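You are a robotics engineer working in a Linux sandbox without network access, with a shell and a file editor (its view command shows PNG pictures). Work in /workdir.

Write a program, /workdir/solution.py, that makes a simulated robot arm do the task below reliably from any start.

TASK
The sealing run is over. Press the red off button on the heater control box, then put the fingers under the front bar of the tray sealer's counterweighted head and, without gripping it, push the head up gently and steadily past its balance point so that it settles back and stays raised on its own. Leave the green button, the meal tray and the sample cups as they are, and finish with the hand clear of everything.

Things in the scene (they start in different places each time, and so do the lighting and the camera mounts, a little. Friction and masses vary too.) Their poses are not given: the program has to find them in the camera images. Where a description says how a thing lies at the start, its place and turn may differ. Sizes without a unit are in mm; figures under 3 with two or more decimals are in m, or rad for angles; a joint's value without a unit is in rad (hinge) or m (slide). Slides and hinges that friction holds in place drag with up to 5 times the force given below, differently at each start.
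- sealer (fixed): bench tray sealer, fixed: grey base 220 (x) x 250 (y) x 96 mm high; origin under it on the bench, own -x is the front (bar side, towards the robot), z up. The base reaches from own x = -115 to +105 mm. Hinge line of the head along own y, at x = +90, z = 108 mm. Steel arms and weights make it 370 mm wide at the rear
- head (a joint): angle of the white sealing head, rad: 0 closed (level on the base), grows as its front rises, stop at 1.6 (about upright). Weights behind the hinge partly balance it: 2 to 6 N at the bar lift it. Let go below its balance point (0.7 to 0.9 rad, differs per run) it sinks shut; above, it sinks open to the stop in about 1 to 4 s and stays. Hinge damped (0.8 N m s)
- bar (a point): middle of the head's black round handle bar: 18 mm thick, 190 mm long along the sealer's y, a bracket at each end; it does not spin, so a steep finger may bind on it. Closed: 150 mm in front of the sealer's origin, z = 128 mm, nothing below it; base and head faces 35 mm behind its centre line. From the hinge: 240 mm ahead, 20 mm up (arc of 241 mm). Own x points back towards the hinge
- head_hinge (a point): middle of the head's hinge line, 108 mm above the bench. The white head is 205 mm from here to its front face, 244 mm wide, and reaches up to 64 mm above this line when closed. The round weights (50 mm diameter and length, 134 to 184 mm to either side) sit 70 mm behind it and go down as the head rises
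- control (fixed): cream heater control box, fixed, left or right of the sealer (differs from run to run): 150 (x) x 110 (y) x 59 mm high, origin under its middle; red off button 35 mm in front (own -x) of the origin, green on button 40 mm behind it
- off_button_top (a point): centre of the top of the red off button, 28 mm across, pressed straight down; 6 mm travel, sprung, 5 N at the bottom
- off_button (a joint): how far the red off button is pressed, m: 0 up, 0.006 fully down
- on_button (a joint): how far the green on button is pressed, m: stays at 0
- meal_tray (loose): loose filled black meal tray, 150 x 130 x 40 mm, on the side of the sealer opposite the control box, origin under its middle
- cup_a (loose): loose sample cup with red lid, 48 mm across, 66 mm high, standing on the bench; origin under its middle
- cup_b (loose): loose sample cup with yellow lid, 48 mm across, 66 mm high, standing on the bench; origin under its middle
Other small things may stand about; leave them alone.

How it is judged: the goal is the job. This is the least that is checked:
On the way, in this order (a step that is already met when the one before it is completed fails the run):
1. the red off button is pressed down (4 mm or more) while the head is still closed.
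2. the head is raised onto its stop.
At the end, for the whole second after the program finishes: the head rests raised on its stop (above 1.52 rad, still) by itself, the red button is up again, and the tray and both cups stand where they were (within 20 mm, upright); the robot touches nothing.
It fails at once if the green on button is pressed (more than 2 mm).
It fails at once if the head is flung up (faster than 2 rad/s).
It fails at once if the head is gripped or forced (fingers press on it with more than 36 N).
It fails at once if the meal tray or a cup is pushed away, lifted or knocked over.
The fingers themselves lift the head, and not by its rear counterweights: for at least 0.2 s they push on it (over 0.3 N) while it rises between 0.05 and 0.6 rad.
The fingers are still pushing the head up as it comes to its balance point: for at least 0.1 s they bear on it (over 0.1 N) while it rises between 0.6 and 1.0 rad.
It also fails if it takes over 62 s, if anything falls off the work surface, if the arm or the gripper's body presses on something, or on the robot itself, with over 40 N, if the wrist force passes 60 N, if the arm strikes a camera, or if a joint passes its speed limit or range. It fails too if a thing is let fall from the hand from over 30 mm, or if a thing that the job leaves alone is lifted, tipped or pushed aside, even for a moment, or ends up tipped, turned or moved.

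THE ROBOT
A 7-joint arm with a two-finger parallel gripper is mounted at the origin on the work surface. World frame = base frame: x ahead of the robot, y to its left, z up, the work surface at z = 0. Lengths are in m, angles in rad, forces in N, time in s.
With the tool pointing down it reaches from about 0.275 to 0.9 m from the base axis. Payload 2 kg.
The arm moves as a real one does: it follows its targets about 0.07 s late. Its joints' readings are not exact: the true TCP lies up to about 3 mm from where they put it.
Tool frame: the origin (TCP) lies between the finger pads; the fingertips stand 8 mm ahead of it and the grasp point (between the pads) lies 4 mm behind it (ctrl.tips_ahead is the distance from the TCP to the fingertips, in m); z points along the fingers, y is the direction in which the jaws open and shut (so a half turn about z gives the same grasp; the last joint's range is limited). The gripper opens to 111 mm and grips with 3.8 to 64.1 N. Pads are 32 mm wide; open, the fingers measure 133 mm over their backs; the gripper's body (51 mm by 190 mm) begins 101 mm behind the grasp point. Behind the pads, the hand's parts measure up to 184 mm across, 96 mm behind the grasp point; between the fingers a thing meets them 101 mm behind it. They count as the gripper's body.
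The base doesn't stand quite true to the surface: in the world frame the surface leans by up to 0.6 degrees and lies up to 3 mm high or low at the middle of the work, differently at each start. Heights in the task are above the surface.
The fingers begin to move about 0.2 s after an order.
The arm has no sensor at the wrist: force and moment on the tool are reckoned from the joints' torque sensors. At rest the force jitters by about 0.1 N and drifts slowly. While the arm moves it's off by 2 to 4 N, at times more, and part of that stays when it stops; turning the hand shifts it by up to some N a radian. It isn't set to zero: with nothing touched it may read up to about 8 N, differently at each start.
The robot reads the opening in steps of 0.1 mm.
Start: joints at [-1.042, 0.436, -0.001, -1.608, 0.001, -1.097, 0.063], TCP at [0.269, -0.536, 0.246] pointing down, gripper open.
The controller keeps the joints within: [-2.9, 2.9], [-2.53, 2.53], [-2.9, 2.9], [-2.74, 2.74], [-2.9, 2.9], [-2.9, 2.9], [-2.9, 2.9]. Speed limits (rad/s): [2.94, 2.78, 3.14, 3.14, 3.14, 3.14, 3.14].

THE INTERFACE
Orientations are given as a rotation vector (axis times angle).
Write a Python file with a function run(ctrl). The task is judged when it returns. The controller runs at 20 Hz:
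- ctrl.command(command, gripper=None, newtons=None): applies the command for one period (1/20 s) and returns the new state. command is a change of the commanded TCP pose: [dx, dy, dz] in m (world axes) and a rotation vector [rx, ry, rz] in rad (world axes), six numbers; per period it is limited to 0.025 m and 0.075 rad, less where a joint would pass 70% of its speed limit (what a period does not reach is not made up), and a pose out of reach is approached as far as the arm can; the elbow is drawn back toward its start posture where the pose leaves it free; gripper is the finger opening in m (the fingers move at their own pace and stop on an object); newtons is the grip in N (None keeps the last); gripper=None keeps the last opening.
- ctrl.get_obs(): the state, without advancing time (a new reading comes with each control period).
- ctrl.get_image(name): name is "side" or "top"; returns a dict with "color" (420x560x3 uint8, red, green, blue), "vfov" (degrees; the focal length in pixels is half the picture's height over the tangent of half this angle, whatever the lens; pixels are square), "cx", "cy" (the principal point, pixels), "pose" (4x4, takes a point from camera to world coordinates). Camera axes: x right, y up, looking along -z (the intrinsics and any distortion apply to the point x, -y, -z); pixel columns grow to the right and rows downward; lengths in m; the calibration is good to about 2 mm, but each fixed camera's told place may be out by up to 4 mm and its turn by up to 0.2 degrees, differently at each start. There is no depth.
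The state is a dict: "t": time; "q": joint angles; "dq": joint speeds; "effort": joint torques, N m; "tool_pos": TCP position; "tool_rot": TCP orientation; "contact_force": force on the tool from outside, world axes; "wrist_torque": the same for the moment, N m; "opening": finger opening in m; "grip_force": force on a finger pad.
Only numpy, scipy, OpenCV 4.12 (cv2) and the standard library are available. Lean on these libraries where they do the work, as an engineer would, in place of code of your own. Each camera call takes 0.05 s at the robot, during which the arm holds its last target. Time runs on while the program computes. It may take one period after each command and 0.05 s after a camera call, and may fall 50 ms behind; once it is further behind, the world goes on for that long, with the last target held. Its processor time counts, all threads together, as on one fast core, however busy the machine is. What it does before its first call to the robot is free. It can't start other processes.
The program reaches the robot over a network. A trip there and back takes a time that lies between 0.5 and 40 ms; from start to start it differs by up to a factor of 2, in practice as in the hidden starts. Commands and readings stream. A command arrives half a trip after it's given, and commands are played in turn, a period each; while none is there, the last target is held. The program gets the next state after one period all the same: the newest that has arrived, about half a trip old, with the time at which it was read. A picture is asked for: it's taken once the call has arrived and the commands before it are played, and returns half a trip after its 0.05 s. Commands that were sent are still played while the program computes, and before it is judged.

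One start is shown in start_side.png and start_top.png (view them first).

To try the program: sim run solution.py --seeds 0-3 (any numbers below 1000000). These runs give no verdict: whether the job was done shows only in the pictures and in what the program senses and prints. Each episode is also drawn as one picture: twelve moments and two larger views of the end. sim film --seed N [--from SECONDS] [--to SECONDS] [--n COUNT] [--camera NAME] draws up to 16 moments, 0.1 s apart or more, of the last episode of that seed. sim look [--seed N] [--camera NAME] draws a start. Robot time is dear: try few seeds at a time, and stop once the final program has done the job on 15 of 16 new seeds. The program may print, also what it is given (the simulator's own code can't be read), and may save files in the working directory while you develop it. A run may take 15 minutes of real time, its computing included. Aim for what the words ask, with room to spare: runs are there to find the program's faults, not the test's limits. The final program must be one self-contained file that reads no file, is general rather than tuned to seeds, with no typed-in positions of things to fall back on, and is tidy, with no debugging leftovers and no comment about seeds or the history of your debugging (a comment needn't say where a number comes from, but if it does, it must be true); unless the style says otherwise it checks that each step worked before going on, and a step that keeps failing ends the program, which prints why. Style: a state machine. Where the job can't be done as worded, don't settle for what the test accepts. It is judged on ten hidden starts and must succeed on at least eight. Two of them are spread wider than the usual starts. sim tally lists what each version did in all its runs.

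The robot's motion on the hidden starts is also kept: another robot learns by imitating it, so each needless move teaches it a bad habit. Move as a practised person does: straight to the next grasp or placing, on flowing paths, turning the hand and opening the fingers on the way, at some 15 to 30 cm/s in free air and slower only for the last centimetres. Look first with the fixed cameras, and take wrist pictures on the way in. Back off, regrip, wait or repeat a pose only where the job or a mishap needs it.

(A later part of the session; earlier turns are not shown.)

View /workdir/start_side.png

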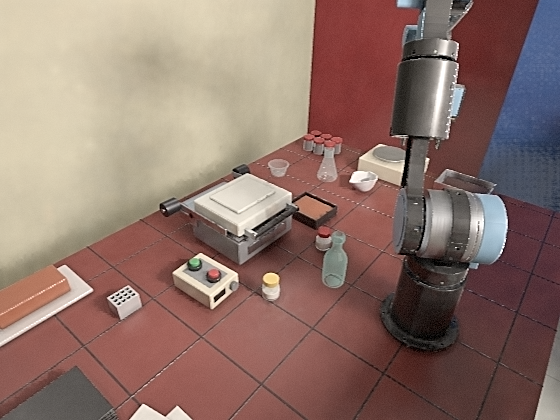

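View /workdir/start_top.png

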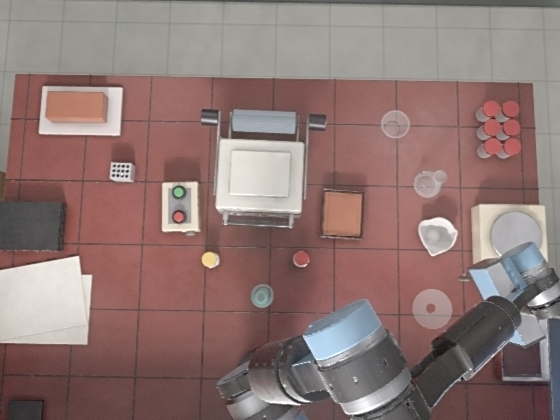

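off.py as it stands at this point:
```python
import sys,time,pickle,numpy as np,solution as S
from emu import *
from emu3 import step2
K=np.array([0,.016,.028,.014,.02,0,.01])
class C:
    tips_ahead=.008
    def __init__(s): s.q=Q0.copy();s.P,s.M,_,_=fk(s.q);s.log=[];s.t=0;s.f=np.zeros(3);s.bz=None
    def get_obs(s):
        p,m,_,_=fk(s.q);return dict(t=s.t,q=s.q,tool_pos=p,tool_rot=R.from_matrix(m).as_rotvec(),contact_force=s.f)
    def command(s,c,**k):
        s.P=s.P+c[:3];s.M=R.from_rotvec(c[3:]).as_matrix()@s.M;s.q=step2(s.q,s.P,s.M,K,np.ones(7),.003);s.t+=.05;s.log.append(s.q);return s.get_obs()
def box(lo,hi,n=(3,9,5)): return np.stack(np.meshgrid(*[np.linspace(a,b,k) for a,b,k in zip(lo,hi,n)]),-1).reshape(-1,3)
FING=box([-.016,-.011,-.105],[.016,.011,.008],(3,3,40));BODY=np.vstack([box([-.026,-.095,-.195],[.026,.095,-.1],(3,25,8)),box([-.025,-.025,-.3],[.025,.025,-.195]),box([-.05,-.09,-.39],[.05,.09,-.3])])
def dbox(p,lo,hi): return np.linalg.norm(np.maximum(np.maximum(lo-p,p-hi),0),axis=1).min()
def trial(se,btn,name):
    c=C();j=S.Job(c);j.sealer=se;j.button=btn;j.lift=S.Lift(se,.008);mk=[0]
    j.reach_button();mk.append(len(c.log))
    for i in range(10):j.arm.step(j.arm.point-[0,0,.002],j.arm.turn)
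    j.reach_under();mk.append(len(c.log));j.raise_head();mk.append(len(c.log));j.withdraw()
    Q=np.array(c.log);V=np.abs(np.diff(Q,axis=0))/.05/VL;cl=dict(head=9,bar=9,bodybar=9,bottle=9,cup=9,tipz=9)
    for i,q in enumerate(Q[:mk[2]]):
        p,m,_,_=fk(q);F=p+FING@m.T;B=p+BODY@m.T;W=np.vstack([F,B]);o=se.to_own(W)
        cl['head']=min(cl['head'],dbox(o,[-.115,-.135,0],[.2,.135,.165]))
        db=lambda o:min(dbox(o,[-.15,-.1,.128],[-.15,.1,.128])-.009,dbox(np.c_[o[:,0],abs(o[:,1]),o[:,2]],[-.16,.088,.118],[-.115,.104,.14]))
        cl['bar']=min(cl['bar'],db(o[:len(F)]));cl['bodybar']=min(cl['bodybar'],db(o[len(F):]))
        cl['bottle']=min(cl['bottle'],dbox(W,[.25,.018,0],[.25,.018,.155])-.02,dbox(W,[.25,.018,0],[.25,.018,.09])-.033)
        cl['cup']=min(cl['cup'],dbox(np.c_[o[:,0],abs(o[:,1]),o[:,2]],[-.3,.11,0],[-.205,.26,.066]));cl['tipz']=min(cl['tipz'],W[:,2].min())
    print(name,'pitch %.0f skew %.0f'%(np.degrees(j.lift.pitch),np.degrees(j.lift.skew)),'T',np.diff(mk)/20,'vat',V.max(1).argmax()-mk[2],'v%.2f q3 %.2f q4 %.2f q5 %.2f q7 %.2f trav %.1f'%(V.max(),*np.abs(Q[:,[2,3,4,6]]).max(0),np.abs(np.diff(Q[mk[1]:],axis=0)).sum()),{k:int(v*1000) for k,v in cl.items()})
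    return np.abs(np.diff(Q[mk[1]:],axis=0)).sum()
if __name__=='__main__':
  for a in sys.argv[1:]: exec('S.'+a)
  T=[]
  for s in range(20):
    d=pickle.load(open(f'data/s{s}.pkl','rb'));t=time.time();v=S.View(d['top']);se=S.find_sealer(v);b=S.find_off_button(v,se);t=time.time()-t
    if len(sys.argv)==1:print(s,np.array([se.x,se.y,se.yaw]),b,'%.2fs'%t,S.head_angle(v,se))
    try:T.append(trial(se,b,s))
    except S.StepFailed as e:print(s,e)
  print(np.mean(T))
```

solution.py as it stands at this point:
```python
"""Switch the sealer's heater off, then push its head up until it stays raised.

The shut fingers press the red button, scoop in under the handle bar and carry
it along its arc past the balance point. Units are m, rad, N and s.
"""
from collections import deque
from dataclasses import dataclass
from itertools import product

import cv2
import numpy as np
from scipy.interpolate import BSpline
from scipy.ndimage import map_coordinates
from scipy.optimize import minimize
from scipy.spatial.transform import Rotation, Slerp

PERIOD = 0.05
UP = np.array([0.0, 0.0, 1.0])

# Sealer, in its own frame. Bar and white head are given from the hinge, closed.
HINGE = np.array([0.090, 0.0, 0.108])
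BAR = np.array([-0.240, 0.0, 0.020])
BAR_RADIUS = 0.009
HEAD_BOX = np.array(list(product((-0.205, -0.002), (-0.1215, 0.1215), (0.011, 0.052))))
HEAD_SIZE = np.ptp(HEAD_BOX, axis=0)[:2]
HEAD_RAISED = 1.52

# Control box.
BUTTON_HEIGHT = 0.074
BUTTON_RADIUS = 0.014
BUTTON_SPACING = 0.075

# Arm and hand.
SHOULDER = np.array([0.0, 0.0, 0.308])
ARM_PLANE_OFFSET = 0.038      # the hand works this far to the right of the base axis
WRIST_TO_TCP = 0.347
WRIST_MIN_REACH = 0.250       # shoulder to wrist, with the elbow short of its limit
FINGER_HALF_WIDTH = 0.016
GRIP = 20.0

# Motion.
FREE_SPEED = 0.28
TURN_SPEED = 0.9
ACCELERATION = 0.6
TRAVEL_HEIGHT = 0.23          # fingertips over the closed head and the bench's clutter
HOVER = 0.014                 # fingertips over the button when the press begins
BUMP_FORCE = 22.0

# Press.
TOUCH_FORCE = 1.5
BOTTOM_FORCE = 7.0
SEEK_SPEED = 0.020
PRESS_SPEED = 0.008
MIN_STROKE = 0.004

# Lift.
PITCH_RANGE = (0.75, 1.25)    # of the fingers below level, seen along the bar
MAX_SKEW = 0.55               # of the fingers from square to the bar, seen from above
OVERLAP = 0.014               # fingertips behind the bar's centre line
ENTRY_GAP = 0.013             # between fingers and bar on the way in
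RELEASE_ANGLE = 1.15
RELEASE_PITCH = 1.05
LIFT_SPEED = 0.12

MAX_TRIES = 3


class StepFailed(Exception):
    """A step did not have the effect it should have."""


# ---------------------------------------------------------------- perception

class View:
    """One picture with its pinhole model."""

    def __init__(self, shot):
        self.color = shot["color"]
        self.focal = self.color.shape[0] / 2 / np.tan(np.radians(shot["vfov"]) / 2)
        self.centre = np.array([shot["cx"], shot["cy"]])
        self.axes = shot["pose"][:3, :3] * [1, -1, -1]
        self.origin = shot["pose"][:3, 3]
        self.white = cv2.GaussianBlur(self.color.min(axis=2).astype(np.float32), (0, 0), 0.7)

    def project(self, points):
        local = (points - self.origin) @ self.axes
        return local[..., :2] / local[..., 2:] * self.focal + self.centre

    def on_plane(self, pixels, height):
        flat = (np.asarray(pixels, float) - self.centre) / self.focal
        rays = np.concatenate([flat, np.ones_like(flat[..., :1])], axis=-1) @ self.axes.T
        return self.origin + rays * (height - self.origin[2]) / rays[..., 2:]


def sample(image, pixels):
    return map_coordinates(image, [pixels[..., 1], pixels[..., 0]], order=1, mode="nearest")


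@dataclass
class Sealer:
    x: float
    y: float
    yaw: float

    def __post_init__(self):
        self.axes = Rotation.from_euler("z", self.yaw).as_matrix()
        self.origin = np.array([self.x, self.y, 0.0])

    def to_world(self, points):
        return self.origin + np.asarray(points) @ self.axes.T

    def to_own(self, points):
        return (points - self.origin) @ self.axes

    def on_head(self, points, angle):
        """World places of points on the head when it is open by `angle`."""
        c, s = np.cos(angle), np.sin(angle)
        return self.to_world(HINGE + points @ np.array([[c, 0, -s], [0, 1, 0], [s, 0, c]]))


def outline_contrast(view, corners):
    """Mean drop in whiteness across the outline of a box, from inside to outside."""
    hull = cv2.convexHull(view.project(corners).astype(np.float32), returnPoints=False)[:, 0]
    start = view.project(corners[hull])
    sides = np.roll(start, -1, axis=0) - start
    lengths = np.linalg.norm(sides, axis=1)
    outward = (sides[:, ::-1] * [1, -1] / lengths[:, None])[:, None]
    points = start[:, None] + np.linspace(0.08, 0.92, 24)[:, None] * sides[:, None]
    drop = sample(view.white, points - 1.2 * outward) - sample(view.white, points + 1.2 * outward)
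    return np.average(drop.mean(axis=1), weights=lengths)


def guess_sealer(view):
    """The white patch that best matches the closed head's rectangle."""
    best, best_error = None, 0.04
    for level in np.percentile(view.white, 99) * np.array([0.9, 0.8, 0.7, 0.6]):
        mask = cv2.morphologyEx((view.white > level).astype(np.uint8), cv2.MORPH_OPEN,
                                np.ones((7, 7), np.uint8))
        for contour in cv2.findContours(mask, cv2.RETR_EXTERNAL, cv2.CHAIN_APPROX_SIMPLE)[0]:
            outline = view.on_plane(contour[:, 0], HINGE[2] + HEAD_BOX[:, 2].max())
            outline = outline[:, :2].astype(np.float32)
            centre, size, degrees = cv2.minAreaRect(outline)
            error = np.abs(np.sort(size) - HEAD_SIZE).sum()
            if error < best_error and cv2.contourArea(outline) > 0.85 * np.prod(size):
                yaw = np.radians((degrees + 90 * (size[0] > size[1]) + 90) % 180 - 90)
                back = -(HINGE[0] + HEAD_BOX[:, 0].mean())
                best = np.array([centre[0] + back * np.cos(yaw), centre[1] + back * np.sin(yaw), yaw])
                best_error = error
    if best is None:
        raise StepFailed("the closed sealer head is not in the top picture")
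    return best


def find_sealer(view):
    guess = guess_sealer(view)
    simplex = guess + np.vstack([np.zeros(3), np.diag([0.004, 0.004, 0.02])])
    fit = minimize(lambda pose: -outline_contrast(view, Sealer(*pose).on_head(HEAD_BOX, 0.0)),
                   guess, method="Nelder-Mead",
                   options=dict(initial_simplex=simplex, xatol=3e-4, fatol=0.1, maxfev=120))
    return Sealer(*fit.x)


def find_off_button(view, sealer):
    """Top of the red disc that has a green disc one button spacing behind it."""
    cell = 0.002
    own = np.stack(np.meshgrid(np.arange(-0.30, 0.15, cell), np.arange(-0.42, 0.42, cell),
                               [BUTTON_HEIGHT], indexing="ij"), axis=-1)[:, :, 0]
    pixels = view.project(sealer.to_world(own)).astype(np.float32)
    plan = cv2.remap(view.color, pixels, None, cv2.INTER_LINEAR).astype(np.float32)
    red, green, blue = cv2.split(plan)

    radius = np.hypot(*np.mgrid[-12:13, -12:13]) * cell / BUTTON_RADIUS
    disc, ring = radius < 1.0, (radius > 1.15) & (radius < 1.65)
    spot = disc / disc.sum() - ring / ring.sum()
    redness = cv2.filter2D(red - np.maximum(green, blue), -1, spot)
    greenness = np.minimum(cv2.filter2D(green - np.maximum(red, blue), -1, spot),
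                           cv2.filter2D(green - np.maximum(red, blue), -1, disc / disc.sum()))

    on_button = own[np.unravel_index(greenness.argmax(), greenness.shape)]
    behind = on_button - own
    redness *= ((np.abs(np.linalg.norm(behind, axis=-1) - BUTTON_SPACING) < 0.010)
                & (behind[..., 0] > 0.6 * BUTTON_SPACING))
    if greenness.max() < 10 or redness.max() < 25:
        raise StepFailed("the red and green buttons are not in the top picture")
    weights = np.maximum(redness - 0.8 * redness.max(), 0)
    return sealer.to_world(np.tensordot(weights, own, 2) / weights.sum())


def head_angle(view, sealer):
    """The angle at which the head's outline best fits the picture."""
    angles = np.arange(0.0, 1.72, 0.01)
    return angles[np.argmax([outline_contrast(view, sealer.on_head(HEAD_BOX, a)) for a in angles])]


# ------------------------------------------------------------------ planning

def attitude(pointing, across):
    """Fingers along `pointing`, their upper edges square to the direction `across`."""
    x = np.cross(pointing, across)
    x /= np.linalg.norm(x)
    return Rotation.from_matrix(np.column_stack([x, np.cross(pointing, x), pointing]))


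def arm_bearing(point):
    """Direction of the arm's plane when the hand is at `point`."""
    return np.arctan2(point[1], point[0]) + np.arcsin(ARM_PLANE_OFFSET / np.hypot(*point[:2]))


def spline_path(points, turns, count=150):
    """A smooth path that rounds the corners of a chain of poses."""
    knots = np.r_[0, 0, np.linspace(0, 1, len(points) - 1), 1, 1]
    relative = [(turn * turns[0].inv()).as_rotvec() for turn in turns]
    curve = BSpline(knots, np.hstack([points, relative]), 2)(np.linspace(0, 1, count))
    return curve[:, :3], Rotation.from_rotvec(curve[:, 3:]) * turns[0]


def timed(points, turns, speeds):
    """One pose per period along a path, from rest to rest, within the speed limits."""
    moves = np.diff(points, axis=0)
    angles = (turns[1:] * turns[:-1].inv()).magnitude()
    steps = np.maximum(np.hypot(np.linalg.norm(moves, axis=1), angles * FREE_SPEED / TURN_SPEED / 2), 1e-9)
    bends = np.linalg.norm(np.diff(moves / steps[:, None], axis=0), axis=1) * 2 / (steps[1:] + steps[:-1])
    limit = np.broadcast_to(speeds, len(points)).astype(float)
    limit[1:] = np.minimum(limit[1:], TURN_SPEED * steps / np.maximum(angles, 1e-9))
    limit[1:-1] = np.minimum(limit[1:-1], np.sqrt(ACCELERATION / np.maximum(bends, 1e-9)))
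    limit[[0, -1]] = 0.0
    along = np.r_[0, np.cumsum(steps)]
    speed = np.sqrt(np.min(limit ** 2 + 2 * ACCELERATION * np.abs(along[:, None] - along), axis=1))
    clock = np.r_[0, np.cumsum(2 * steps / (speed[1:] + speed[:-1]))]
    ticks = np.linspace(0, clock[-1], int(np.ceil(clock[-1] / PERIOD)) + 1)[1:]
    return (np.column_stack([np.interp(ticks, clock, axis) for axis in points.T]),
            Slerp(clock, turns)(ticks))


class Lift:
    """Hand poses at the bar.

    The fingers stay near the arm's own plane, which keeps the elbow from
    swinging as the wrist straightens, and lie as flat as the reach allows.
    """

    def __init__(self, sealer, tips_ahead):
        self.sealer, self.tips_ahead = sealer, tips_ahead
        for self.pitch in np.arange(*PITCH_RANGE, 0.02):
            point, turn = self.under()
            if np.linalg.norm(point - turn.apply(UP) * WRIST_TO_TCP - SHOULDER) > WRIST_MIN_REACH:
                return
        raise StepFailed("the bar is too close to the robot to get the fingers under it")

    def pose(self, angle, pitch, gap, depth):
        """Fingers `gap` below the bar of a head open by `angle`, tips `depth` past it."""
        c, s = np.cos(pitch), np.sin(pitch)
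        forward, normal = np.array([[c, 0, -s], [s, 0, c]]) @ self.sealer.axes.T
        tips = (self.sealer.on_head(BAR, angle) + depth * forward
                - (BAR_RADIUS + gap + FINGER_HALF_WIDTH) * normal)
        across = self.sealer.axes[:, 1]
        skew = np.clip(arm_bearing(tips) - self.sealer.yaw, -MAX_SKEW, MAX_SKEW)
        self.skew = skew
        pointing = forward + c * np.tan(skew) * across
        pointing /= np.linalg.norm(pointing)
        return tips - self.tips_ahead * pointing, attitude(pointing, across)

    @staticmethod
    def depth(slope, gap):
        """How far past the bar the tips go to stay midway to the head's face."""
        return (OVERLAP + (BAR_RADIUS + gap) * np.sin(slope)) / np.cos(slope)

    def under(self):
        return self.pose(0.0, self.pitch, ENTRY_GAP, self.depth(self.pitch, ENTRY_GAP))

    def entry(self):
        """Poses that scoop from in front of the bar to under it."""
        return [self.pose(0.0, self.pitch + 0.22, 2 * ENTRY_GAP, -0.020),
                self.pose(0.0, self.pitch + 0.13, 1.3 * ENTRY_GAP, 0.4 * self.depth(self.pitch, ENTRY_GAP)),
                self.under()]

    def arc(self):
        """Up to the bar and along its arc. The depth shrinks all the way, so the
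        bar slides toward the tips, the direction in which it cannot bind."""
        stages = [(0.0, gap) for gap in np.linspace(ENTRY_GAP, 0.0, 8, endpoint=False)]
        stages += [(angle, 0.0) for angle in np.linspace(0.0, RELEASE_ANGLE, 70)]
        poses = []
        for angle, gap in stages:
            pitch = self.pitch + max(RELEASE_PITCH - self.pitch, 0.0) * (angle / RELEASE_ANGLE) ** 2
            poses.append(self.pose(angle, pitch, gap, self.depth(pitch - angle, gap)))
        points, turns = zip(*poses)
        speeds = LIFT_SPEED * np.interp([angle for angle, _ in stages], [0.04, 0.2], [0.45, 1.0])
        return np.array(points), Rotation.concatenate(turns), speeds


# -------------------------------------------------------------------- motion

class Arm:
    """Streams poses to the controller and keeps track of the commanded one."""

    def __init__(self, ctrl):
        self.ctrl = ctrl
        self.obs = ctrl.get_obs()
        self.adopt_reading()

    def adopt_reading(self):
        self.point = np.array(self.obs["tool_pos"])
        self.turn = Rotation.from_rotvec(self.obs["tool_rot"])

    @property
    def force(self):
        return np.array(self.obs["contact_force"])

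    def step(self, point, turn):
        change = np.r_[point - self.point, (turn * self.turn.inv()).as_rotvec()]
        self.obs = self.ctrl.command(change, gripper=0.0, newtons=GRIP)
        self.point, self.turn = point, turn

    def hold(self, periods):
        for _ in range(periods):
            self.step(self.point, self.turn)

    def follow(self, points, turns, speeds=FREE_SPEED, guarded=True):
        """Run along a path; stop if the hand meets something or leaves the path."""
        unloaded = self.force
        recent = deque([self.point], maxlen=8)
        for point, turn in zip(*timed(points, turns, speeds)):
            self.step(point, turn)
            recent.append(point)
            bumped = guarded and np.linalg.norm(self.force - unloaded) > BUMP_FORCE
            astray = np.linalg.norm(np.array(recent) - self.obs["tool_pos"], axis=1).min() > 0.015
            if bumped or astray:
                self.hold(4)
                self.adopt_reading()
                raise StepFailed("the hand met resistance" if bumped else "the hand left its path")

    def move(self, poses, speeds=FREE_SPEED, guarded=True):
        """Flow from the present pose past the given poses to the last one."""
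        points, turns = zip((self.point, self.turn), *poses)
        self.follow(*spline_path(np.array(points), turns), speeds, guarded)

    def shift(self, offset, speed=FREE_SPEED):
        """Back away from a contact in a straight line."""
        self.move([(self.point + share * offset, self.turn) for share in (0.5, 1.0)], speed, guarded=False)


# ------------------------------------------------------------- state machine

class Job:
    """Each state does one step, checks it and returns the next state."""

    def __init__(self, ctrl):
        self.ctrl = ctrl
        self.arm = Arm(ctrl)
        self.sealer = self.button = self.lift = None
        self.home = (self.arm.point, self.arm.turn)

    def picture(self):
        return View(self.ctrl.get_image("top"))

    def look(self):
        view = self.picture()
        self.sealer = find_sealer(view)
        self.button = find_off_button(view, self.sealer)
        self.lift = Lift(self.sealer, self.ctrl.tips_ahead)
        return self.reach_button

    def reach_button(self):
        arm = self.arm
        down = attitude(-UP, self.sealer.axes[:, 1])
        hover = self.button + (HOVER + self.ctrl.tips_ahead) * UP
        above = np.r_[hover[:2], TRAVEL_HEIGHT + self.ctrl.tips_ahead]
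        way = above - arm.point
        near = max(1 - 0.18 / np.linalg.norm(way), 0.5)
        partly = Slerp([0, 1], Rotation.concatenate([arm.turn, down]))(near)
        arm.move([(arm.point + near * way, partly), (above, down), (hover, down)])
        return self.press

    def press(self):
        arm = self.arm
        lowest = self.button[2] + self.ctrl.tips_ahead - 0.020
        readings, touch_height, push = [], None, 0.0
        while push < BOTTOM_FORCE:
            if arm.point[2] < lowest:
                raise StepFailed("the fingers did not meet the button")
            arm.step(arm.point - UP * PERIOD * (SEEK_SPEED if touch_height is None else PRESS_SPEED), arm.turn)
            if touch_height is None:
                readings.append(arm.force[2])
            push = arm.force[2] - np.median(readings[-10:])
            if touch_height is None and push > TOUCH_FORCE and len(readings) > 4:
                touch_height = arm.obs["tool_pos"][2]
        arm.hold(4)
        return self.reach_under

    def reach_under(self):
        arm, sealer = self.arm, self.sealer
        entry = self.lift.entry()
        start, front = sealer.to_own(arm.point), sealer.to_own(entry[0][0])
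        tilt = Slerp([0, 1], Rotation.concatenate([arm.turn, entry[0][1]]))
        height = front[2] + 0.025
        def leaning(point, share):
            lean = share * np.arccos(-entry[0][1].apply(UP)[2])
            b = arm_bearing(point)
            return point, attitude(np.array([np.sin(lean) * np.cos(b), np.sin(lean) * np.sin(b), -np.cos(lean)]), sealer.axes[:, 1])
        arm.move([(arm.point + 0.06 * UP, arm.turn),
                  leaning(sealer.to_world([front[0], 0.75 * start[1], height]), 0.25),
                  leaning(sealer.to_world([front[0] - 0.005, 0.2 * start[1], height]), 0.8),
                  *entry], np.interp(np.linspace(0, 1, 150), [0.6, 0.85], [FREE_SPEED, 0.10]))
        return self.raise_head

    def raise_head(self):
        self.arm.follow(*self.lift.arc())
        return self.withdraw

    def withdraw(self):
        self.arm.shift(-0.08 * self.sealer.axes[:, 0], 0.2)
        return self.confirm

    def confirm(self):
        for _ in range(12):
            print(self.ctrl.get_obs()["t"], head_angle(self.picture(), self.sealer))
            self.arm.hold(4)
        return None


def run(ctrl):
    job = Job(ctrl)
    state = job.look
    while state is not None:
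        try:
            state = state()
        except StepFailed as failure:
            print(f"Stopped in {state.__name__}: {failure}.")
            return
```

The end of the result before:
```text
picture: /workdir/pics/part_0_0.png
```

```bash
cd /workdir; python - <<'E'
s=open('solution.py').read()
def rep(a,b):
    global s
    assert a in s,a
    s=s.replace(a,b)
def between(a,b,new):
    global s
    i=s.index(a);j=s.index(b,i) if b else len(s);s=s[:i]+new+s[j:]
rep("BUTTON_HEIGHT = 0.074","BUTTON_HEIGHT = 0.081")
between("WRIST_MIN_REACH","FINGER_HALF",'''WRIST_REACH = (0.250, 0.232)  # shoulder to wrist: preferred, least (elbow near its limit)
''')
between("# Motion.","class StepFailed",'''# Motion.
FREE_SPEED = 0.28
ENTRY_SPEED = 0.10
TURN_SPEED = 0.9
ACCELERATION = 0.6
PATH_SAMPLES = 150
TRAVEL_HEIGHT = 0.23          # fingertips over the closed head and the bench's clutter
BUMP_FORCE = 18.0
STRAY_DISTANCE = 0.015

# Press.
HOVER = 0.014                 # fingertips over the button when the press begins
SEEK_DEPTH = 0.020            # how far below its expected top the button is sought
SEEK_SPEED = 0.022
TOUCH_FORCE = 1.3
BOTTOM_FORCE = 7.5
MIN_STROKE = 0.004

# Lift.
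PITCH_RANGE = (0.75, 1.22)    # of the fingers below level, seen along the bar
MAX_SKEW = 0.55               # of the fingers from square to the bar, seen from above
ENTRY_GAP = 0.013             # between fingers and bar on the way in
RELEASE_ANGLE = 1.15          # of the head, well past its balance point
RELEASE_PITCH = 1.05
LIFT_SPEED = 0.12
SETTLE_TIME = 7.0
RETRY_SHIFT = 0.006           # aim this much deeper after a slip, shallower after a bump

MAX_TRIES = 3


''')
between("def spline_path","    knots",'''def spline_path(points, turns):
    """A smooth path that rounds the corners of a chain of poses."""
''')
rep("np.linspace(0, 1, count)","np.linspace(0, 1, PATH_SAMPLES)")
between("class Lift:",None,'''class Lift:
    """Hand poses at the bar.

    The fingers stay near the arm's own plane, which keeps the elbow from
    swinging as the wrist straightens, and lie as flat as the reach allows.
    """

    def __init__(self, sealer, tips_ahead):
        self.sealer, self.tips_ahead = sealer, tips_ahead
        self.across = sealer.axes[:, 1]
        self.pitch = self.flattest_pitch()

    def flattest_pitch(self):
        for pitch in np.arange(*PITCH_RANGE, 0.02):
            point, turn = self.below_bar(0.0, pitch, ENTRY_GAP)
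            reach = np.linalg.norm(point - turn.apply(UP) * WRIST_TO_TCP - SHOULDER)
            if reach > np.interp(pitch, (1.0, 1.15), WRIST_REACH):
                return pitch
        raise StepFailed("the bar is too close to the robot to get the fingers under it")

    def pose(self, angle, pitch, gap, depth):
        """Fingers `gap` off the bar of a head open by `angle`, tips `depth` past it."""
        c, s = np.cos(pitch), np.sin(pitch)
        forward, normal = np.array([[c, 0, -s], [s, 0, c]]) @ self.sealer.axes.T
        tips = (self.sealer.on_head(BAR, angle) + depth * forward
                - (BAR_RADIUS + gap + FINGER_HALF_WIDTH) * normal)
        skew = np.clip(arm_bearing(tips) - self.sealer.yaw, -MAX_SKEW, MAX_SKEW)
        pointing = forward + c * np.tan(skew) * self.across
        pointing /= np.linalg.norm(pointing)
        return tips - self.tips_ahead * pointing, attitude(pointing, self.across)

    def below_bar(self, angle, pitch, gap):
        """Fingers straight below their bearing place, tips well short of the head's face.

        The depth shrinks as the head rises, so the bar slides toward the tips:
        friction then helps the lift and the fingers do not bind.
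        """
        depth = 0.015 + 0.021 * (pitch - angle) + gap * np.tan(pitch)
        return self.pose(angle, pitch, gap, depth)

    def entry(self):
        """Poses that scoop from in front of the bar to under it."""
        return [self.pose(0.0, self.pitch + 0.22, 2.0 * ENTRY_GAP, -0.020),
                self.pose(0.0, self.pitch + 0.13, 1.3 * ENTRY_GAP, 0.022),
                self.below_bar(0.0, self.pitch, ENTRY_GAP)]

    def approach(self, start):
        """Poses from `start` round the sealer's front corner, leaning on the way."""
        first, turn = self.entry()[0]
        x, _, z = self.sealer.to_own(first)
        side = self.sealer.to_own(start)[1]
        full_lean = np.arccos(-turn.apply(UP)[2])
        poses = []
        for side_share, lean_share in ((0.75, 0.25), (0.2, 0.8)):
            point = self.sealer.to_world([x - 0.003, side_share * side, z + 0.025])
            lean, bearing = lean_share * full_lean, arm_bearing(point)
            pointing = np.sin(lean) * np.array([np.cos(bearing), np.sin(bearing), 0]) - np.cos(lean) * UP
            poses.append((point, attitude(pointing, self.across)))
        return poses

    def arc(self):
        """Points, turns and speeds: gently up to the bar, then along its arc."""
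        angles = np.r_[np.zeros(8), np.linspace(0.0, RELEASE_ANGLE, 70)]
        gaps = np.r_[np.linspace(ENTRY_GAP, 0.0, 8, endpoint=False), np.zeros(70)]
        pitches = self.pitch + max(RELEASE_PITCH - self.pitch, 0.0) * (angles / RELEASE_ANGLE) ** 2
        points, turns = zip(*map(self.below_bar, angles, pitches, gaps))
        speeds = LIFT_SPEED * np.interp(angles, (0.04, 0.2), (0.45, 1.0))
        return np.array(points), Rotation.concatenate(turns), speeds


# -------------------------------------------------------------------- motion

class Arm:
    """Streams poses to the controller and keeps track of the commanded one."""

    def __init__(self, ctrl):
        self.ctrl = ctrl
        self.obs = ctrl.get_obs()
        self.point, self.turn = self.measured_pose()
        self.unloaded = self.force

    def measured_pose(self):
        return np.array(self.obs["tool_pos"]), Rotation.from_rotvec(self.obs["tool_rot"])

    @property
    def force(self):
        return np.array(self.obs["contact_force"])

    def step(self, point, turn):
        change = np.r_[point - self.point, (turn * self.turn.inv()).as_rotvec()]
        self.obs = self.ctrl.command(change, gripper=0.0, newtons=GRIP)
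        self.point, self.turn = point, turn

    def hold(self, periods):
        for _ in range(periods):
            self.step(self.point, self.turn)

    def follow(self, points, turns, speeds):
        """Run along a path; stop if the hand meets something or leaves the path.

        The first periods are not checked, so that a path may lead out of a contact.
        """
        recent = deque([self.point], maxlen=8)
        for point, turn in zip(*timed(points, turns, speeds)):
            self.step(point, turn)
            recent.append(point)
            bumped = np.linalg.norm(self.force - self.unloaded) > BUMP_FORCE
            astray = np.linalg.norm(np.array(recent) - self.obs["tool_pos"], axis=1).min() > STRAY_DISTANCE
            if len(recent) == recent.maxlen and (bumped or astray):
                self.step(recent[-4], turn)
                self.hold(5)
                self.point, self.turn = self.measured_pose()
                raise StepFailed("the hand met resistance" if bumped else "the hand left its path")

    def move(self, poses, speeds=FREE_SPEED):
        """Flow from the present pose past the given poses to the last one, in free air."""
        points, turns = zip((self.point, self.turn), *poses)
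        self.follow(*spline_path(np.array(points), turns), speeds)
        self.unloaded = self.force

    def shift(self, offset):
        self.move([(self.point + share * offset, self.turn) for share in (0.5, 1.0)])


# ------------------------------------------------------------- state machine

class Job:
    """Each state does one step, checks it and returns the next state."""

    def __init__(self, ctrl):
        self.ctrl = ctrl
        self.arm = Arm(ctrl)
        self.sealer = self.button = self.lift = None
        self.aim_shift = 0.0

    def run(self):
        after_failure = {
            self.look: self.look,
            self.reach_button: self.back_off_button,
            self.press: self.back_off_button,
            self.reach_under: self.back_off_bar,
            self.reach_under_again: self.back_off_bar,
            self.raise_head: self.back_off_bar,
            self.withdraw: self.confirm,
            self.confirm: self.aim_deeper,
        }
        failures = Counter()
        state = self.look
        while state is not None:
            try:
                state = state()
            except StepFailed as failure:
                print(f"Step {state.__name__} failed: {failure}.")
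                state = after_failure.get(state)
                failures[state] += 1
                if state is None or failures[state] >= MAX_TRIES:
                    print("Giving up.")
                    return
        print("The off button was pressed and the head rests on its stop.")

    def picture(self):
        return View(self.ctrl.get_image("top"))

    def look(self):
        view = self.picture()
        self.sealer = find_sealer(view)
        self.button = find_off_button(view, self.sealer)
        self.lift = Lift(self.sealer, self.ctrl.tips_ahead)
        return self.reach_button

    def reach_button(self):
        arm = self.arm
        down = attitude(-UP, self.sealer.axes[:, 1])
        hover = self.button + (HOVER + self.ctrl.tips_ahead) * UP
        above = np.r_[hover[:2], TRAVEL_HEIGHT + self.ctrl.tips_ahead]
        way = above - arm.point
        share = 1 - 0.18 / max(np.linalg.norm(way), 0.36)
        partly = Slerp([0, 1], Rotation.concatenate([arm.turn, down]))(share)
        arm.move([(arm.point + share * way, partly), (above, down), (hover, down)])
        return self.press

    def press(self):
        """Go down until the button bottoms; its spring must be felt over the stroke."""
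        arm = self.arm
        lowest = self.button[2] + self.ctrl.tips_ahead - SEEK_DEPTH
        free = deque([arm.force[2]], maxlen=7)
        touch_height, push = None, 0.0
        while push < BOTTOM_FORCE:
            if arm.point[2] < lowest:
                raise StepFailed("the fingers did not meet the button")
            speed = SEEK_SPEED if touch_height is None else np.interp(
                touch_height - arm.point[2], (0.002, 0.005), (0.010, 0.004))
            arm.step(arm.point - speed * PERIOD * UP, arm.turn)
            push = arm.force[2] - np.median(free)
            if push < TOUCH_FORCE:
                free.append(arm.force[2])
                touch_height = None
            elif touch_height is None:
                touch_height = arm.obs["tool_pos"][2]
        stroke = touch_height - arm.obs["tool_pos"][2]
        if stroke < MIN_STROKE:
            raise StepFailed(f"the button gave only {1000 * stroke:.1f} mm")
        return self.reach_under

    def reach_under(self):
        clear = (self.arm.point + 0.06 * UP, self.arm.turn)
        return self.enter([clear, *self.lift.approach(self.arm.point)])

    def enter(self, lead_in):
        speeds = np.interp(np.linspace(0, 1, PATH_SAMPLES), (0.6, 0.85), (FREE_SPEED, ENTRY_SPEED))
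        self.arm.move(lead_in + self.lift.entry(), speeds)
        return self.raise_head

    def raise_head(self):
        self.arm.follow(*self.lift.arc())
        return self.withdraw

    def withdraw(self):
        self.arm.shift(-0.08 * self.sealer.axes[:, 0])
        return self.confirm

    def confirm(self):
        angle = self.settled_angle()
        if angle < HEAD_RAISED:
            raise StepFailed(f"the head came to rest at {angle:.2f} rad")
        return None

    def settled_angle(self):
        """Watch the head until it lies still, raised or shut, or the time is up."""
        deadline = self.arm.obs["t"] + SETTLE_TIME
        previous, angle = np.inf, head_angle(self.picture(), self.sealer)
        while self.arm.obs["t"] < deadline:
            if abs(angle - previous) < 0.015 and not HEAD_SHUT < angle < HEAD_RAISED:
                break
            self.arm.hold(4)
            previous, angle = angle, head_angle(self.picture(), self.sealer)
        return angle

    # Recovery states.

    def back_off_button(self):
        self.arm.shift(max(TRAVEL_HEIGHT - self.arm.point[2], 0.02) * UP)
        return self.reach_button

    def back_off_bar(self):
        self.arm.shift(-0.08 * self.arm.turn.apply(UP))
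        self.aim_shift -= RETRY_SHIFT
        return self.review_head

    def aim_deeper(self):
        self.aim_shift += RETRY_SHIFT
        return self.review_head

    def review_head(self):
        angle = self.settled_angle()
        if HEAD_SHUT < angle < HEAD_RAISED:
            raise StepFailed(f"the head stays half open, at {angle:.2f} rad")
        return self.reach_under_again if angle <= HEAD_SHUT else None

    def reach_under_again(self):
        x, y, _ = self.sealer.to_world([self.aim_shift, 0.0, 0.0])
        self.lift = Lift(Sealer(x, y, self.sealer.yaw), self.ctrl.tips_ahead)
        point, turn = self.lift.entry()[0]
        return self.enter([(np.r_[point[:2], TRAVEL_HEIGHT], turn)])


def run(ctrl):
    Job(ctrl).run()
''')
rep("import deque","import Counter, deque")
rep("HEAD_RAISED = 1.52","HEAD_SHUT = 0.10\nHEAD_RAISED = 1.52")
open('solution.py','w').write(s)
s=open('off.py').read()
rep("np.degrees(j.lift.skew)","np.hypot(*se.on_head(S.BAR,0)[:2])*1000");rep("skew %.0f","r %.0f")
open('off.py','w').write(s)
E
cat > wide.py <<'E'
from off import *
rg=np.random.default_rng(0)
for i in range(50):
    se=S.Sealer(rg.uniform(.51,.6) if i%3 else rg.uniform(.6,.74),rg.uniform(-.2,.22),rg.uniform(-.6,.6));b=se.to_world([rg.uniform(-.17,-.11),rg.choice([-1,1])*rg.uniform(.23,.27),.081])
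    try:trial(se,b,'%5.2f %5.2f %5.2f'%(se.x,se.y,se.yaw))
    except S.StepFailed as e:print(se,np.hypot(*se.on_head(S.BAR,0)[:2]),e)
E
export OMP_NUM_THREADS=1; python wide.py > w.txt & python off.py MAX_SKEW=.55| cut -c1-170; wait; cat w.txt
```

```text
0 pitch 54 r 463 T [2.35 3.   3.2 ] vat -20 v0.37 q3 0.20 q4 2.65 q5 0.14 q7 0.43 trav 9.0 {'head': 20, 'bar': 12, 'bodybar': 24, 'bottle': 68, 'cup': 48, 'tipz': 51}
1 pitch 43 r 525 T [2.45 2.95 3.15] vat -23 v0.41 q3 0.28 q4 2.63 q5 0.19 q7 0.48 trav 8.9 {'head': 17, 'bar': 13, 'bodybar': 37, 'bottle': 61, 'cup': 49, 'tipz': 58}
2 pitch 43 r 529 T [2.45 2.95 3.15] vat -25 v0.53 q3 0.17 q4 2.63 q5 0.27 q7 0.62 trav 10.1 {'head': 15, 'bar': 13, 'bodybar': 18, 'bottle': 39, 'cup': 26, 'tipz': 56}
3 pitch 51 r 470 T [2.55 3.   3.2 ] vat -23 v0.34 q3 0.29 q4 2.67 q5 0.18 q7 0.48 trav 8.8 {'head': 20, 'bar': 13, 'bodybar': 35, 'bottle': 64, 'cup': 54, 'tipz': 54}
4 pitch 53 r 468 T [2.3 3.  3.2] vat -21 v0.37 q3 0.19 q4 2.66 q5 0.11 q7 0.45 trav 9.1 {'head': 20, 'bar': 12, 'bodybar': 22, 'bottle': 68, 'cup': 50, 'tipz': 52}
5 pitch 54 r 453 T [4.05 3.   3.2 ] vat -25 v0.31 q3 0.54 q4 2.66 q5 0.24 q7 0.73 trav 8.1 {'head': 21, 'bar': 12, 'bodybar': 38, 'bottle': 66, 'cup': 35, 'tipz': 53}
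6 pitch 59 r 448 T [4.15 3.1  3.3 ] vat -18 v0.30 q3 0.39 q4 2.66 q5 0.20 q7 1.00 trav 8.5 {'head': 22, 'bar': 12, 'bodybar': 14, 'bottle': 52, 'cup': 48, 'tipz': 47}
7 pitch 60 r 430 T [2.1 3.1 3.3] vat 31 v0.49 q3 0.20 q4 2.66 q5 0.23 q7 0.61 trav 9.7 {'head': 23, 'bar': 12, 'bodybar': 17, 'bottle': 59, 'cup': 54, 'tipz': 47}
8 pitch 50 r 483 T [3.8  3.   3.15] vat -21 v0.34 q3 0.30 q4 2.66 q5 0.16 q7 0.86 trav 9.0 {'head': 18, 'bar': 13, 'bodybar': 24, 'bottle': 78, 'cup': 47, 'tipz': 54}
9 pitch 53 r 467 T [3.55 3.   3.2 ] vat -25 v0.34 q3 0.41 q4 2.66 q5 0.18 q7 0.48 trav 8.3 {'head': 20, 'bar': 12, 'bodybar': 27, 'bottle': 53, 'cup': 54, 'tipz': 52}
10 pitch 45 r 507 T [2.25 2.95 3.15] vat -24 v0.39 q3 0.18 q4 2.67 q5 0.11 q7 0.36 trav 8.5 {'head': 17, 'bar': 13, 'bodybar': 26, 'bottle': 72, 'cup': 41, 'tipz': 56}
11 pitch 44 r 507 T [3.95 2.95 3.15] vat -23 v0.42 q3 0.33 q4 2.65 q5 0.18 q7 0.85 trav 9.6 {'head': 17, 'bar': 13, 'bodybar': 31, 'bottle': 72, 'cup': 38, 'tipz': 57}
12 pitch 51 r 478 T [2.8 3.  3.2] vat -23 v0.40 q3 0.27 q4 2.65 q5 0.15 q7 0.34 trav 9.0 {'head': 19, 'bar': 13, 'bodybar': 28, 'bottle': 71, 'cup': 53, 'tipz': 53}
13 pitch 54 r 456 T [2.75 3.   3.2 ] vat -20 v0.34 q3 0.30 q4 2.65 q5 0.18 q7 0.44 trav 9.0 {'head': 19, 'bar': 12, 'bodybar': 34, 'bottle': 66, 'cup': 60, 'tipz': 52}
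14 pitch 43 r 533 T [4.05 2.95 3.15] vat -23 v0.43 q3 0.34 q4 2.60 q5 0.19 q7 0.79 trav 9.3 {'head': 17, 'bar': 13, 'bodybar': 34, 'bottle': 70, 'cup': 46, 'tipz': 57}
15 pitch 60 r 448 T [3.95 3.05 3.3 ] vat -19 v0.34 q3 0.32 q4 2.63 q5 0.19 q7 1.07 trav 9.5 {'head': 21, 'bar': 12, 'bodybar': 11, 'bottle': 47, 'cup': 43, 'tipz': 46}
16 pitch 43 r 519 T [2.05 2.9  3.15] vat -23 v0.40 q3 0.17 q4 2.65 q5 0.14 q7 0.23 trav 8.5 {'head': 17, 'bar': 13, 'bodybar': 34, 'bottle': 74, 'cup': 34, 'tipz': 57}
17 pitch 43 r 537 T [3.9  2.95 3.15] vat -24 v0.41 q3 0.44 q4 2.58 q5 0.21 q7 0.45 trav 9.4 {'head': 17, 'bar': 13, 'bodybar': 35, 'bottle': 64, 'cup': 38, 'tipz': 57}
18 pitch 59 r 450 T [4.4 3.1 3.3] vat -23 v0.54 q3 0.89 q4 2.59 q5 0.40 q7 1.30 trav 13.4 {'head': 22, 'bar': 12, 'bodybar': 11, 'bottle': 37, 'cup': 42, 'tipz': 47}
19 pitch 52 r 481 T [4.4 3.  3.2] vat -25 v0.33 q3 0.46 q4 2.66 q5 0.23 q7 1.04 trav 9.1 {'head': 19, 'bar': 12, 'bodybar': 17, 'bottle': 58, 'cup': 41, 'tipz': 52}
9.248679567933227
 0.69 -0.09 -0.55 pitch 43 r 561 T [2.15 3.   3.15] vat -24 v0.40 q3 0.13 q4 2.56 q5 0.23 q7 0.57 trav 9.1 {'head': 15, 'bar': 13, 'bodybar': 18, 'bottle': 62, 'cup': 21, 'tipz': 56}
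 0.56  0.11  0.05 pitch 60 r 426 T [4.25 3.15 3.3 ] vat -18 v0.28 q3 0.48 q4 2.67 q5 0.23 q7 0.93 trav 8.3 {'head': 23, 'bar': 12, 'bodybar': 21, 'bottle': 48, 'cup': 59, 'tipz': 48}
 0.51  0.16 -0.56 pitch 43 r 452 T [4.6  3.15 3.15] vat -26 v0.98 q3 1.34 q4 2.47 q5 0.61 q7 1.45 trav 12.6 {'head': 15, 'bar': 13, 'bodybar': 18, 'bottle': 102, 'cup': 26, 'tipz': 56}
 0.68 -0.07 -0.09 pitch 43 r 530 T [2.2  2.9  3.15] vat -24 v0.41 q3 0.21 q4 2.61 q5 0.13 q7 0.29 trav 8.3 {'head': 18, 'bar': 13, 'bodybar': 48, 'bottle': 74, 'cup': 22, 'tipz': 58}
 0.57  0.07  0.14 pitch 59 r 425 T [2.4 3.1 3.3] vat 31 v0.64 q3 0.25 q4 2.66 q5 0.25 q7 0.40 trav 9.9 {'head': 23, 'bar': 12, 'bodybar': 32, 'bottle': 52, 'cup': 42, 'tipz': 49}
 0.57  0.07  0.23 pitch 59 r 427 T [3.9 3.  3.3] vat -27 v0.30 q3 0.52 q4 2.67 q5 0.22 q7 0.72 trav 7.7 {'head': 19, 'bar': 12, 'bodybar': 33, 'bottle': 52, 'cup': 43, 'tipz': 50}
 0.70  0.02 -0.23 pitch 43 r 558 T [4.25 3.   3.15] vat -23 v0.44 q3 0.32 q4 2.55 q5 0.19 q7 0.89 trav 9.4 {'head': 16, 'bar': 13, 'bodybar': 26, 'bottle': 70, 'cup': 37, 'tipz': 57}
 0.54  0.04 -0.21 pitch 65 r 402 T [4.05 3.1  3.4 ] vat -20 v0.30 q3 0.42 q4 2.70 q5 0.20 q7 1.06 trav 8.7 {'head': 22, 'bar': 12, 'bodybar': 10, 'bottle': 22, 'cup': 50, 'tipz': 42}
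Sealer(x=0.5452457100475345, y=0.1739152278420128, yaw=-0.3274108877599443) 0.4603628643243959 the hand left its path
 0.71 -0.10  0.45 pitch 43 r 598 T [2.6  2.95 3.15] vat -24 v0.45 q3 0.37 q4 2.53 q5 0.27 q7 0.79 trav 10.1 {'head': 15, 'bar': 13, 'bodybar': 18, 'bottle': 87, 'cup': 24, 'tipz': 56}
 0.52 -0.01  0.36 pitch 66 r 388 T [3.55 3.1  3.45] vat -29 v0.31 q3 0.56 q4 2.71 q5 0.20 q7 0.59 trav 9.2 {'head': 26, 'bar': 12, 'bodybar': 10, 'bottle': -6, 'cup': 34, 'tipz': 41}
 0.53 -0.16  0.10 pitch 62 r 418 T [2.1  3.1  3.35] vat 30 v0.48 q3 0.23 q4 2.68 q5 0.15 q7 0.77 trav 9.2 {'head': 24, 'bar': 12, 'bodybar': 12, 'bottle': 59, 'cup': 38, 'tipz': 45}
 0.63  0.20 -0.16 pitch 43 r 528 T [4.7  3.   3.15] vat -23 v0.47 q3 0.42 q4 2.61 q5 0.23 q7 1.16 trav 11.4 {'head': 15, 'bar': 13, 'bodybar': 18, 'bottle': 35, 'cup': 26, 'tipz': 56}
 0.55  0.20 -0.00 pitch 60 r 447 T [4.55 3.1  3.3 ] vat 34 v0.39 q3 0.53 q4 2.65 q5 0.26 q7 1.14 trav 9.1 {'head': 22, 'bar': 12, 'bodybar': 11, 'bottle': 42, 'cup': 43, 'tipz': 46}
 0.60  0.20 -0.05 pitch 51 r 495 T [2.85 3.05 3.2 ] vat -24 v0.87 q3 0.27 q4 2.64 q5 0.19 q7 0.72 trav 11.0 {'head': 18, 'bar': 12, 'bodybar': 15, 'bottle': 57, 'cup': 34, 'tipz': 52}
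 0.71 -0.03  0.28 pitch 43 r 570 T [2.65 3.   3.15] vat -23 v0.42 q3 0.33 q4 2.53 q5 0.23 q7 0.56 trav 9.1 {'head': 16, 'bar': 13, 'bodybar': 29, 'bottle': 63, 'cup': 41, 'tipz': 57}
 0.52  0.11  0.51 pitch 65 r 391 T [3.95 3.2  3.4 ] vat -28 v0.32 q3 0.64 q4 2.71 q5 0.25 q7 0.62 trav 9.0 {'head': 25, 'bar': 12, 'bodybar': 14, 'bottle': 21, 'cup': 58, 'tipz': 43}
 0.60  0.20 -0.42 pitch 43 r 531 T [2.95 3.05 3.15] vat -26 v1.26 q3 1.00 q4 2.54 q5 0.53 q7 1.18 trav 13.1 {'head': 15, 'bar': 13, 'bodybar': 18, 'bottle': 52, 'cup': 26, 'tipz': 56}
 0.72  0.00 -0.32 pitch 43 r 575 T [2.5  2.95 3.15] vat -24 v0.42 q3 0.19 q4 2.54 q5 0.11 q7 0.43 trav 8.2 {'head': 15, 'bar': 13, 'bodybar': 22, 'bottle': 74, 'cup': 32, 'tipz': 56}
Sealer(x=0.5585040966859968, y=-0.01404381183069675, yaw=0.5172207791773861) 0.4371182060226282 the hand left its path
Sealer(x=0.5652935922254096, y=-0.18808654665232116, yaw=0.2630637273920884) 0.47786245886679934 the hand left its path
 0.73 -0.17  0.41 pitch 43 r 636 T [3.05 2.95 3.15] vat -21 v0.52 q3 0.63 q4 2.43 q5 0.45 q7 0.55 trav 9.9 {'head': 15, 'bar': 13, 'bodybar': 18, 'bottle': 139, 'cup': 24, 'tipz': 56}
 0.55  0.21  0.07 pitch 59 r 444 T [2.75 3.1  3.3 ] vat 34 v0.89 q3 0.29 q4 2.65 q5 0.35 q7 0.82 trav 11.2 {'head': 22, 'bar': 12, 'bodybar': 14, 'bottle': 45, 'cup': 35, 'tipz': 47}
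 0.53 -0.15 -0.25 pitch 62 r 401 T [1.9  3.1  3.35] vat 28 v0.50 q3 0.19 q4 2.68 q5 0.20 q7 0.43 trav 9.2 {'head': 25, 'bar': 12, 'bodybar': 28, 'bottle': 48, 'cup': 54, 'tipz': 47}
 0.71  0.04 -0.25 pitch 43 r 573 T [2.5  2.95 3.15] vat -24 v0.40 q3 0.20 q4 2.54 q5 0.11 q7 0.40 trav 8.2 {'head': 15, 'bar': 13, 'bodybar': 23, 'bottle': 73, 'cup': 34, 'tipz': 56}
 0.60 -0.04  0.06 pitch 56 r 450 T [3.7  3.05 3.25] vat -25 v0.34 q3 0.42 q4 2.66 q5 0.19 q7 0.65 trav 8.1 {'head': 22, 'bar': 12, 'bodybar': 34, 'bottle': 58, 'cup': 55, 'tipz': 52}
Sealer(x=0.5230926184367879, y=-0.029265658565786806, yaw=0.4919507539947564) 0.40349871915619756 the hand left its path
 0.72 -0.20 -0.16 pitch 43 r 593 T [3.45 2.95 3.15] vat -24 v0.37 q3 0.28 q4 2.45 q5 0.16 q7 0.51 trav 8.1 {'head': 18, 'bar': 13, 'bodybar': 46, 'bottle': 111, 'cup': 25, 'tipz': 58}
 0.53  0.10  0.53 pitch 64 r 406 T [2.65 3.05 3.4 ] vat 29 v0.67 q3 0.32 q4 2.68 q5 0.21 q7 0.70 trav 9.8 {'head': 25, 'bar': 12, 'bodybar': 13, 'bottle': 24, 'cup': 28, 'tipz': 44}
 0.54 -0.02 -0.01 pitch 64 r 395 T [3.8  3.15 3.4 ] vat -27 v0.30 q3 0.44 q4 2.69 q5 0.20 q7 0.80 trav 8.7 {'head': 25, 'bar': 12, 'bodybar': 26, 'bottle': 33, 'cup': 70, 'tipz': 45}
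 0.64 -0.09  0.44 pitch 43 r 529 T [2.6  3.   3.15] vat -23 v0.47 q3 0.38 q4 2.69 q5 0.25 q7 0.80 trav 11.3 {'head': 15, 'bar': 13, 'bodybar': 18, 'bottle': 63, 'cup': 26, 'tipz': 56}
 0.60 -0.07 -0.38 pitch 57 r 460 T [3.85 3.1  3.25] vat -18 v0.30 q3 0.29 q4 2.66 q5 0.16 q7 0.94 trav 8.7 {'head': 21, 'bar': 12, 'bodybar': 17, 'bottle': 73, 'cup': 47, 'tipz': 49}
 0.57  0.20  0.51 pitch 54 r 458 T [4.2 3.  3.2] vat -17 v0.31 q3 0.60 q4 2.66 q5 0.26 q7 0.64 trav 8.2 {'head': 20, 'bar': 12, 'bodybar': 32, 'bottle': 72, 'cup': 63, 'tipz': 52}
 0.62  0.08  0.26 pitch 50 r 477 T [3.95 2.95 3.15] vat -21 v0.31 q3 0.50 q4 2.66 q5 0.22 q7 0.66 trav 8.8 {'head': 20, 'bar': 13, 'bodybar': 40, 'bottle': 70, 'cup': 30, 'tipz': 55}
 0.59  0.04  0.09 pitch 57 r 443 T [3.9  3.   3.25] vat -26 v0.31 q3 0.48 q4 2.66 q5 0.22 q7 0.79 trav 7.8 {'head': 22, 'bar': 12, 'bodybar': 36, 'bottle': 62, 'cup': 31, 'tipz': 51}
 0.52  0.21  0.09 pitch 62 r 419 T [4.55 3.1  3.35] vat -19 v0.31 q3 0.65 q4 2.69 q5 0.29 q7 1.22 trav 8.4 {'head': 24, 'bar': 12, 'bodybar': 11, 'bottle': 33, 'cup': 21, 'tipz': 44}
 0.74  0.05 -0.22 pitch 43 r 596 T [2.65 2.9  3.15] vat -24 v0.41 q3 0.22 q4 2.48 q5 0.12 q7 0.37 trav 7.8 {'head': 16, 'bar': 13, 'bodybar': 25, 'bottle': 90, 'cup': 31, 'tipz': 56}
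 0.56  0.05  0.55 pitch 61 r 435 T [3.6  3.05 3.35] vat -27 v0.32 q3 0.57 q4 2.69 q5 0.21 q7 0.74 trav 9.4 {'head': 23, 'bar': 12, 'bodybar': 10, 'bottle': 20, 'cup': 25, 'tipz': 45}
 0.58 -0.13 -0.13 pitch 57 r 441 T [3.4  2.95 3.25] vat -26 v0.31 q3 0.36 q4 2.67 q5 0.16 q7 0.67 trav 7.8 {'head': 22, 'bar': 12, 'bodybar': 37, 'bottle': 62, 'cup': 24, 'tipz': 51}
 0.66  0.17 -0.03 pitch 43 r 534 T [4.55 3.   3.15] vat -23 v0.47 q3 0.39 q4 2.61 q5 0.23 q7 0.94 trav 10.1 {'head': 16, 'bar': 13, 'bodybar': 24, 'bottle': 48, 'cup': 35, 'tipz': 56}
 0.59 -0.15 -0.51 pitch 54 r 467 T [1.95 3.   3.2 ] vat -25 v0.34 q3 0.12 q4 2.66 q5 0.10 q7 0.52 trav 8.9 {'head': 20, 'bar': 12, 'bodybar': 18, 'bottle': 86, 'cup': 24, 'tipz': 51}
 0.55 -0.13  0.21 pitch 60 r 439 T [3.25 3.1  3.3 ] vat -27 v0.33 q3 0.42 q4 2.68 q5 0.18 q7 0.70 trav 9.2 {'head': 22, 'bar': 12, 'bodybar': 12, 'bottle': 30, 'cup': 39, 'tipz': 46}
 0.66  0.01  0.35 pitch 43 r 525 T [2.6  2.9  3.15] vat -24 v0.45 q3 0.32 q4 2.65 q5 0.21 q7 0.58 trav 9.2 {'head': 16, 'bar': 13, 'bodybar': 28, 'bottle': 50, 'cup': 26, 'tipz': 57}
 0.58  0.01  0.59 pitch 56 r 464 T [3.5  3.05 3.25] vat -16 v4.06 q3 1.02 q4 2.55 q5 2.20 q7 2.90 trav 22.1 {'head': 20, 'bar': 11, 'bodybar': 10, 'bottle': 27, 'cup': 31, 'tipz': 49}
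 0.58  0.00  0.38 pitch 59 r 446 T [3.7 3.1 3.3] vat -26 v0.32 q3 0.50 q4 2.66 q5 0.20 q7 0.52 trav 8.5 {'head': 22, 'bar': 12, 'bodybar': 16, 'bottle': 33, 'cup': 51, 'tipz': 48}
 0.61  0.15 -0.14 pitch 52 r 492 T [4.55 3.05 3.2 ] vat 41 v0.42 q3 0.42 q4 2.63 q5 0.23 q7 1.11 trav 10.3 {'head': 18, 'bar': 12, 'bodybar': 14, 'bottle': 56, 'cup': 35, 'tipz': 51}
 0.58  0.00 -0.09 pitch 59 r 431 T [3.95 3.1  3.3 ] vat -26 v0.29 q3 0.40 q4 2.67 q5 0.20 q7 0.86 trav 8.4 {'head': 23, 'bar': 12, 'bodybar': 24, 'bottle': 56, 'cup': 61, 'tipz': 49}
 0.58  0.14 -0.21 pitch 57 r 466 T [2.7  3.05 3.25] vat -21 v1.59 q3 0.67 q4 2.61 q5 0.86 q7 1.56 trav 15.1 {'head': 20, 'bar': 12, 'bodybar': 13, 'bottle': 34, 'cup': 40, 'tipz': 48}
 0.65 -0.02  0.05 pitch 44 r 502 T [3.7  2.9  3.15] vat -24 v0.41 q3 0.39 q4 2.65 q5 0.19 q7 0.60 trav 9.4 {'head': 18, 'bar': 13, 'bodybar': 48, 'bottle': 73, 'cup': 27, 'tipz': 58}
 0.58  0.16 -0.43 pitch 43 r 493 T [2.8  3.05 3.15] vat -27 v2.37 q3 1.12 q4 2.62 q5 0.55 q7 1.20 trav 14.6 {'head': 15, 'bar': 13, 'bodybar': 18, 'bottle': 31, 'cup': 26, 'tipz': 56}
```

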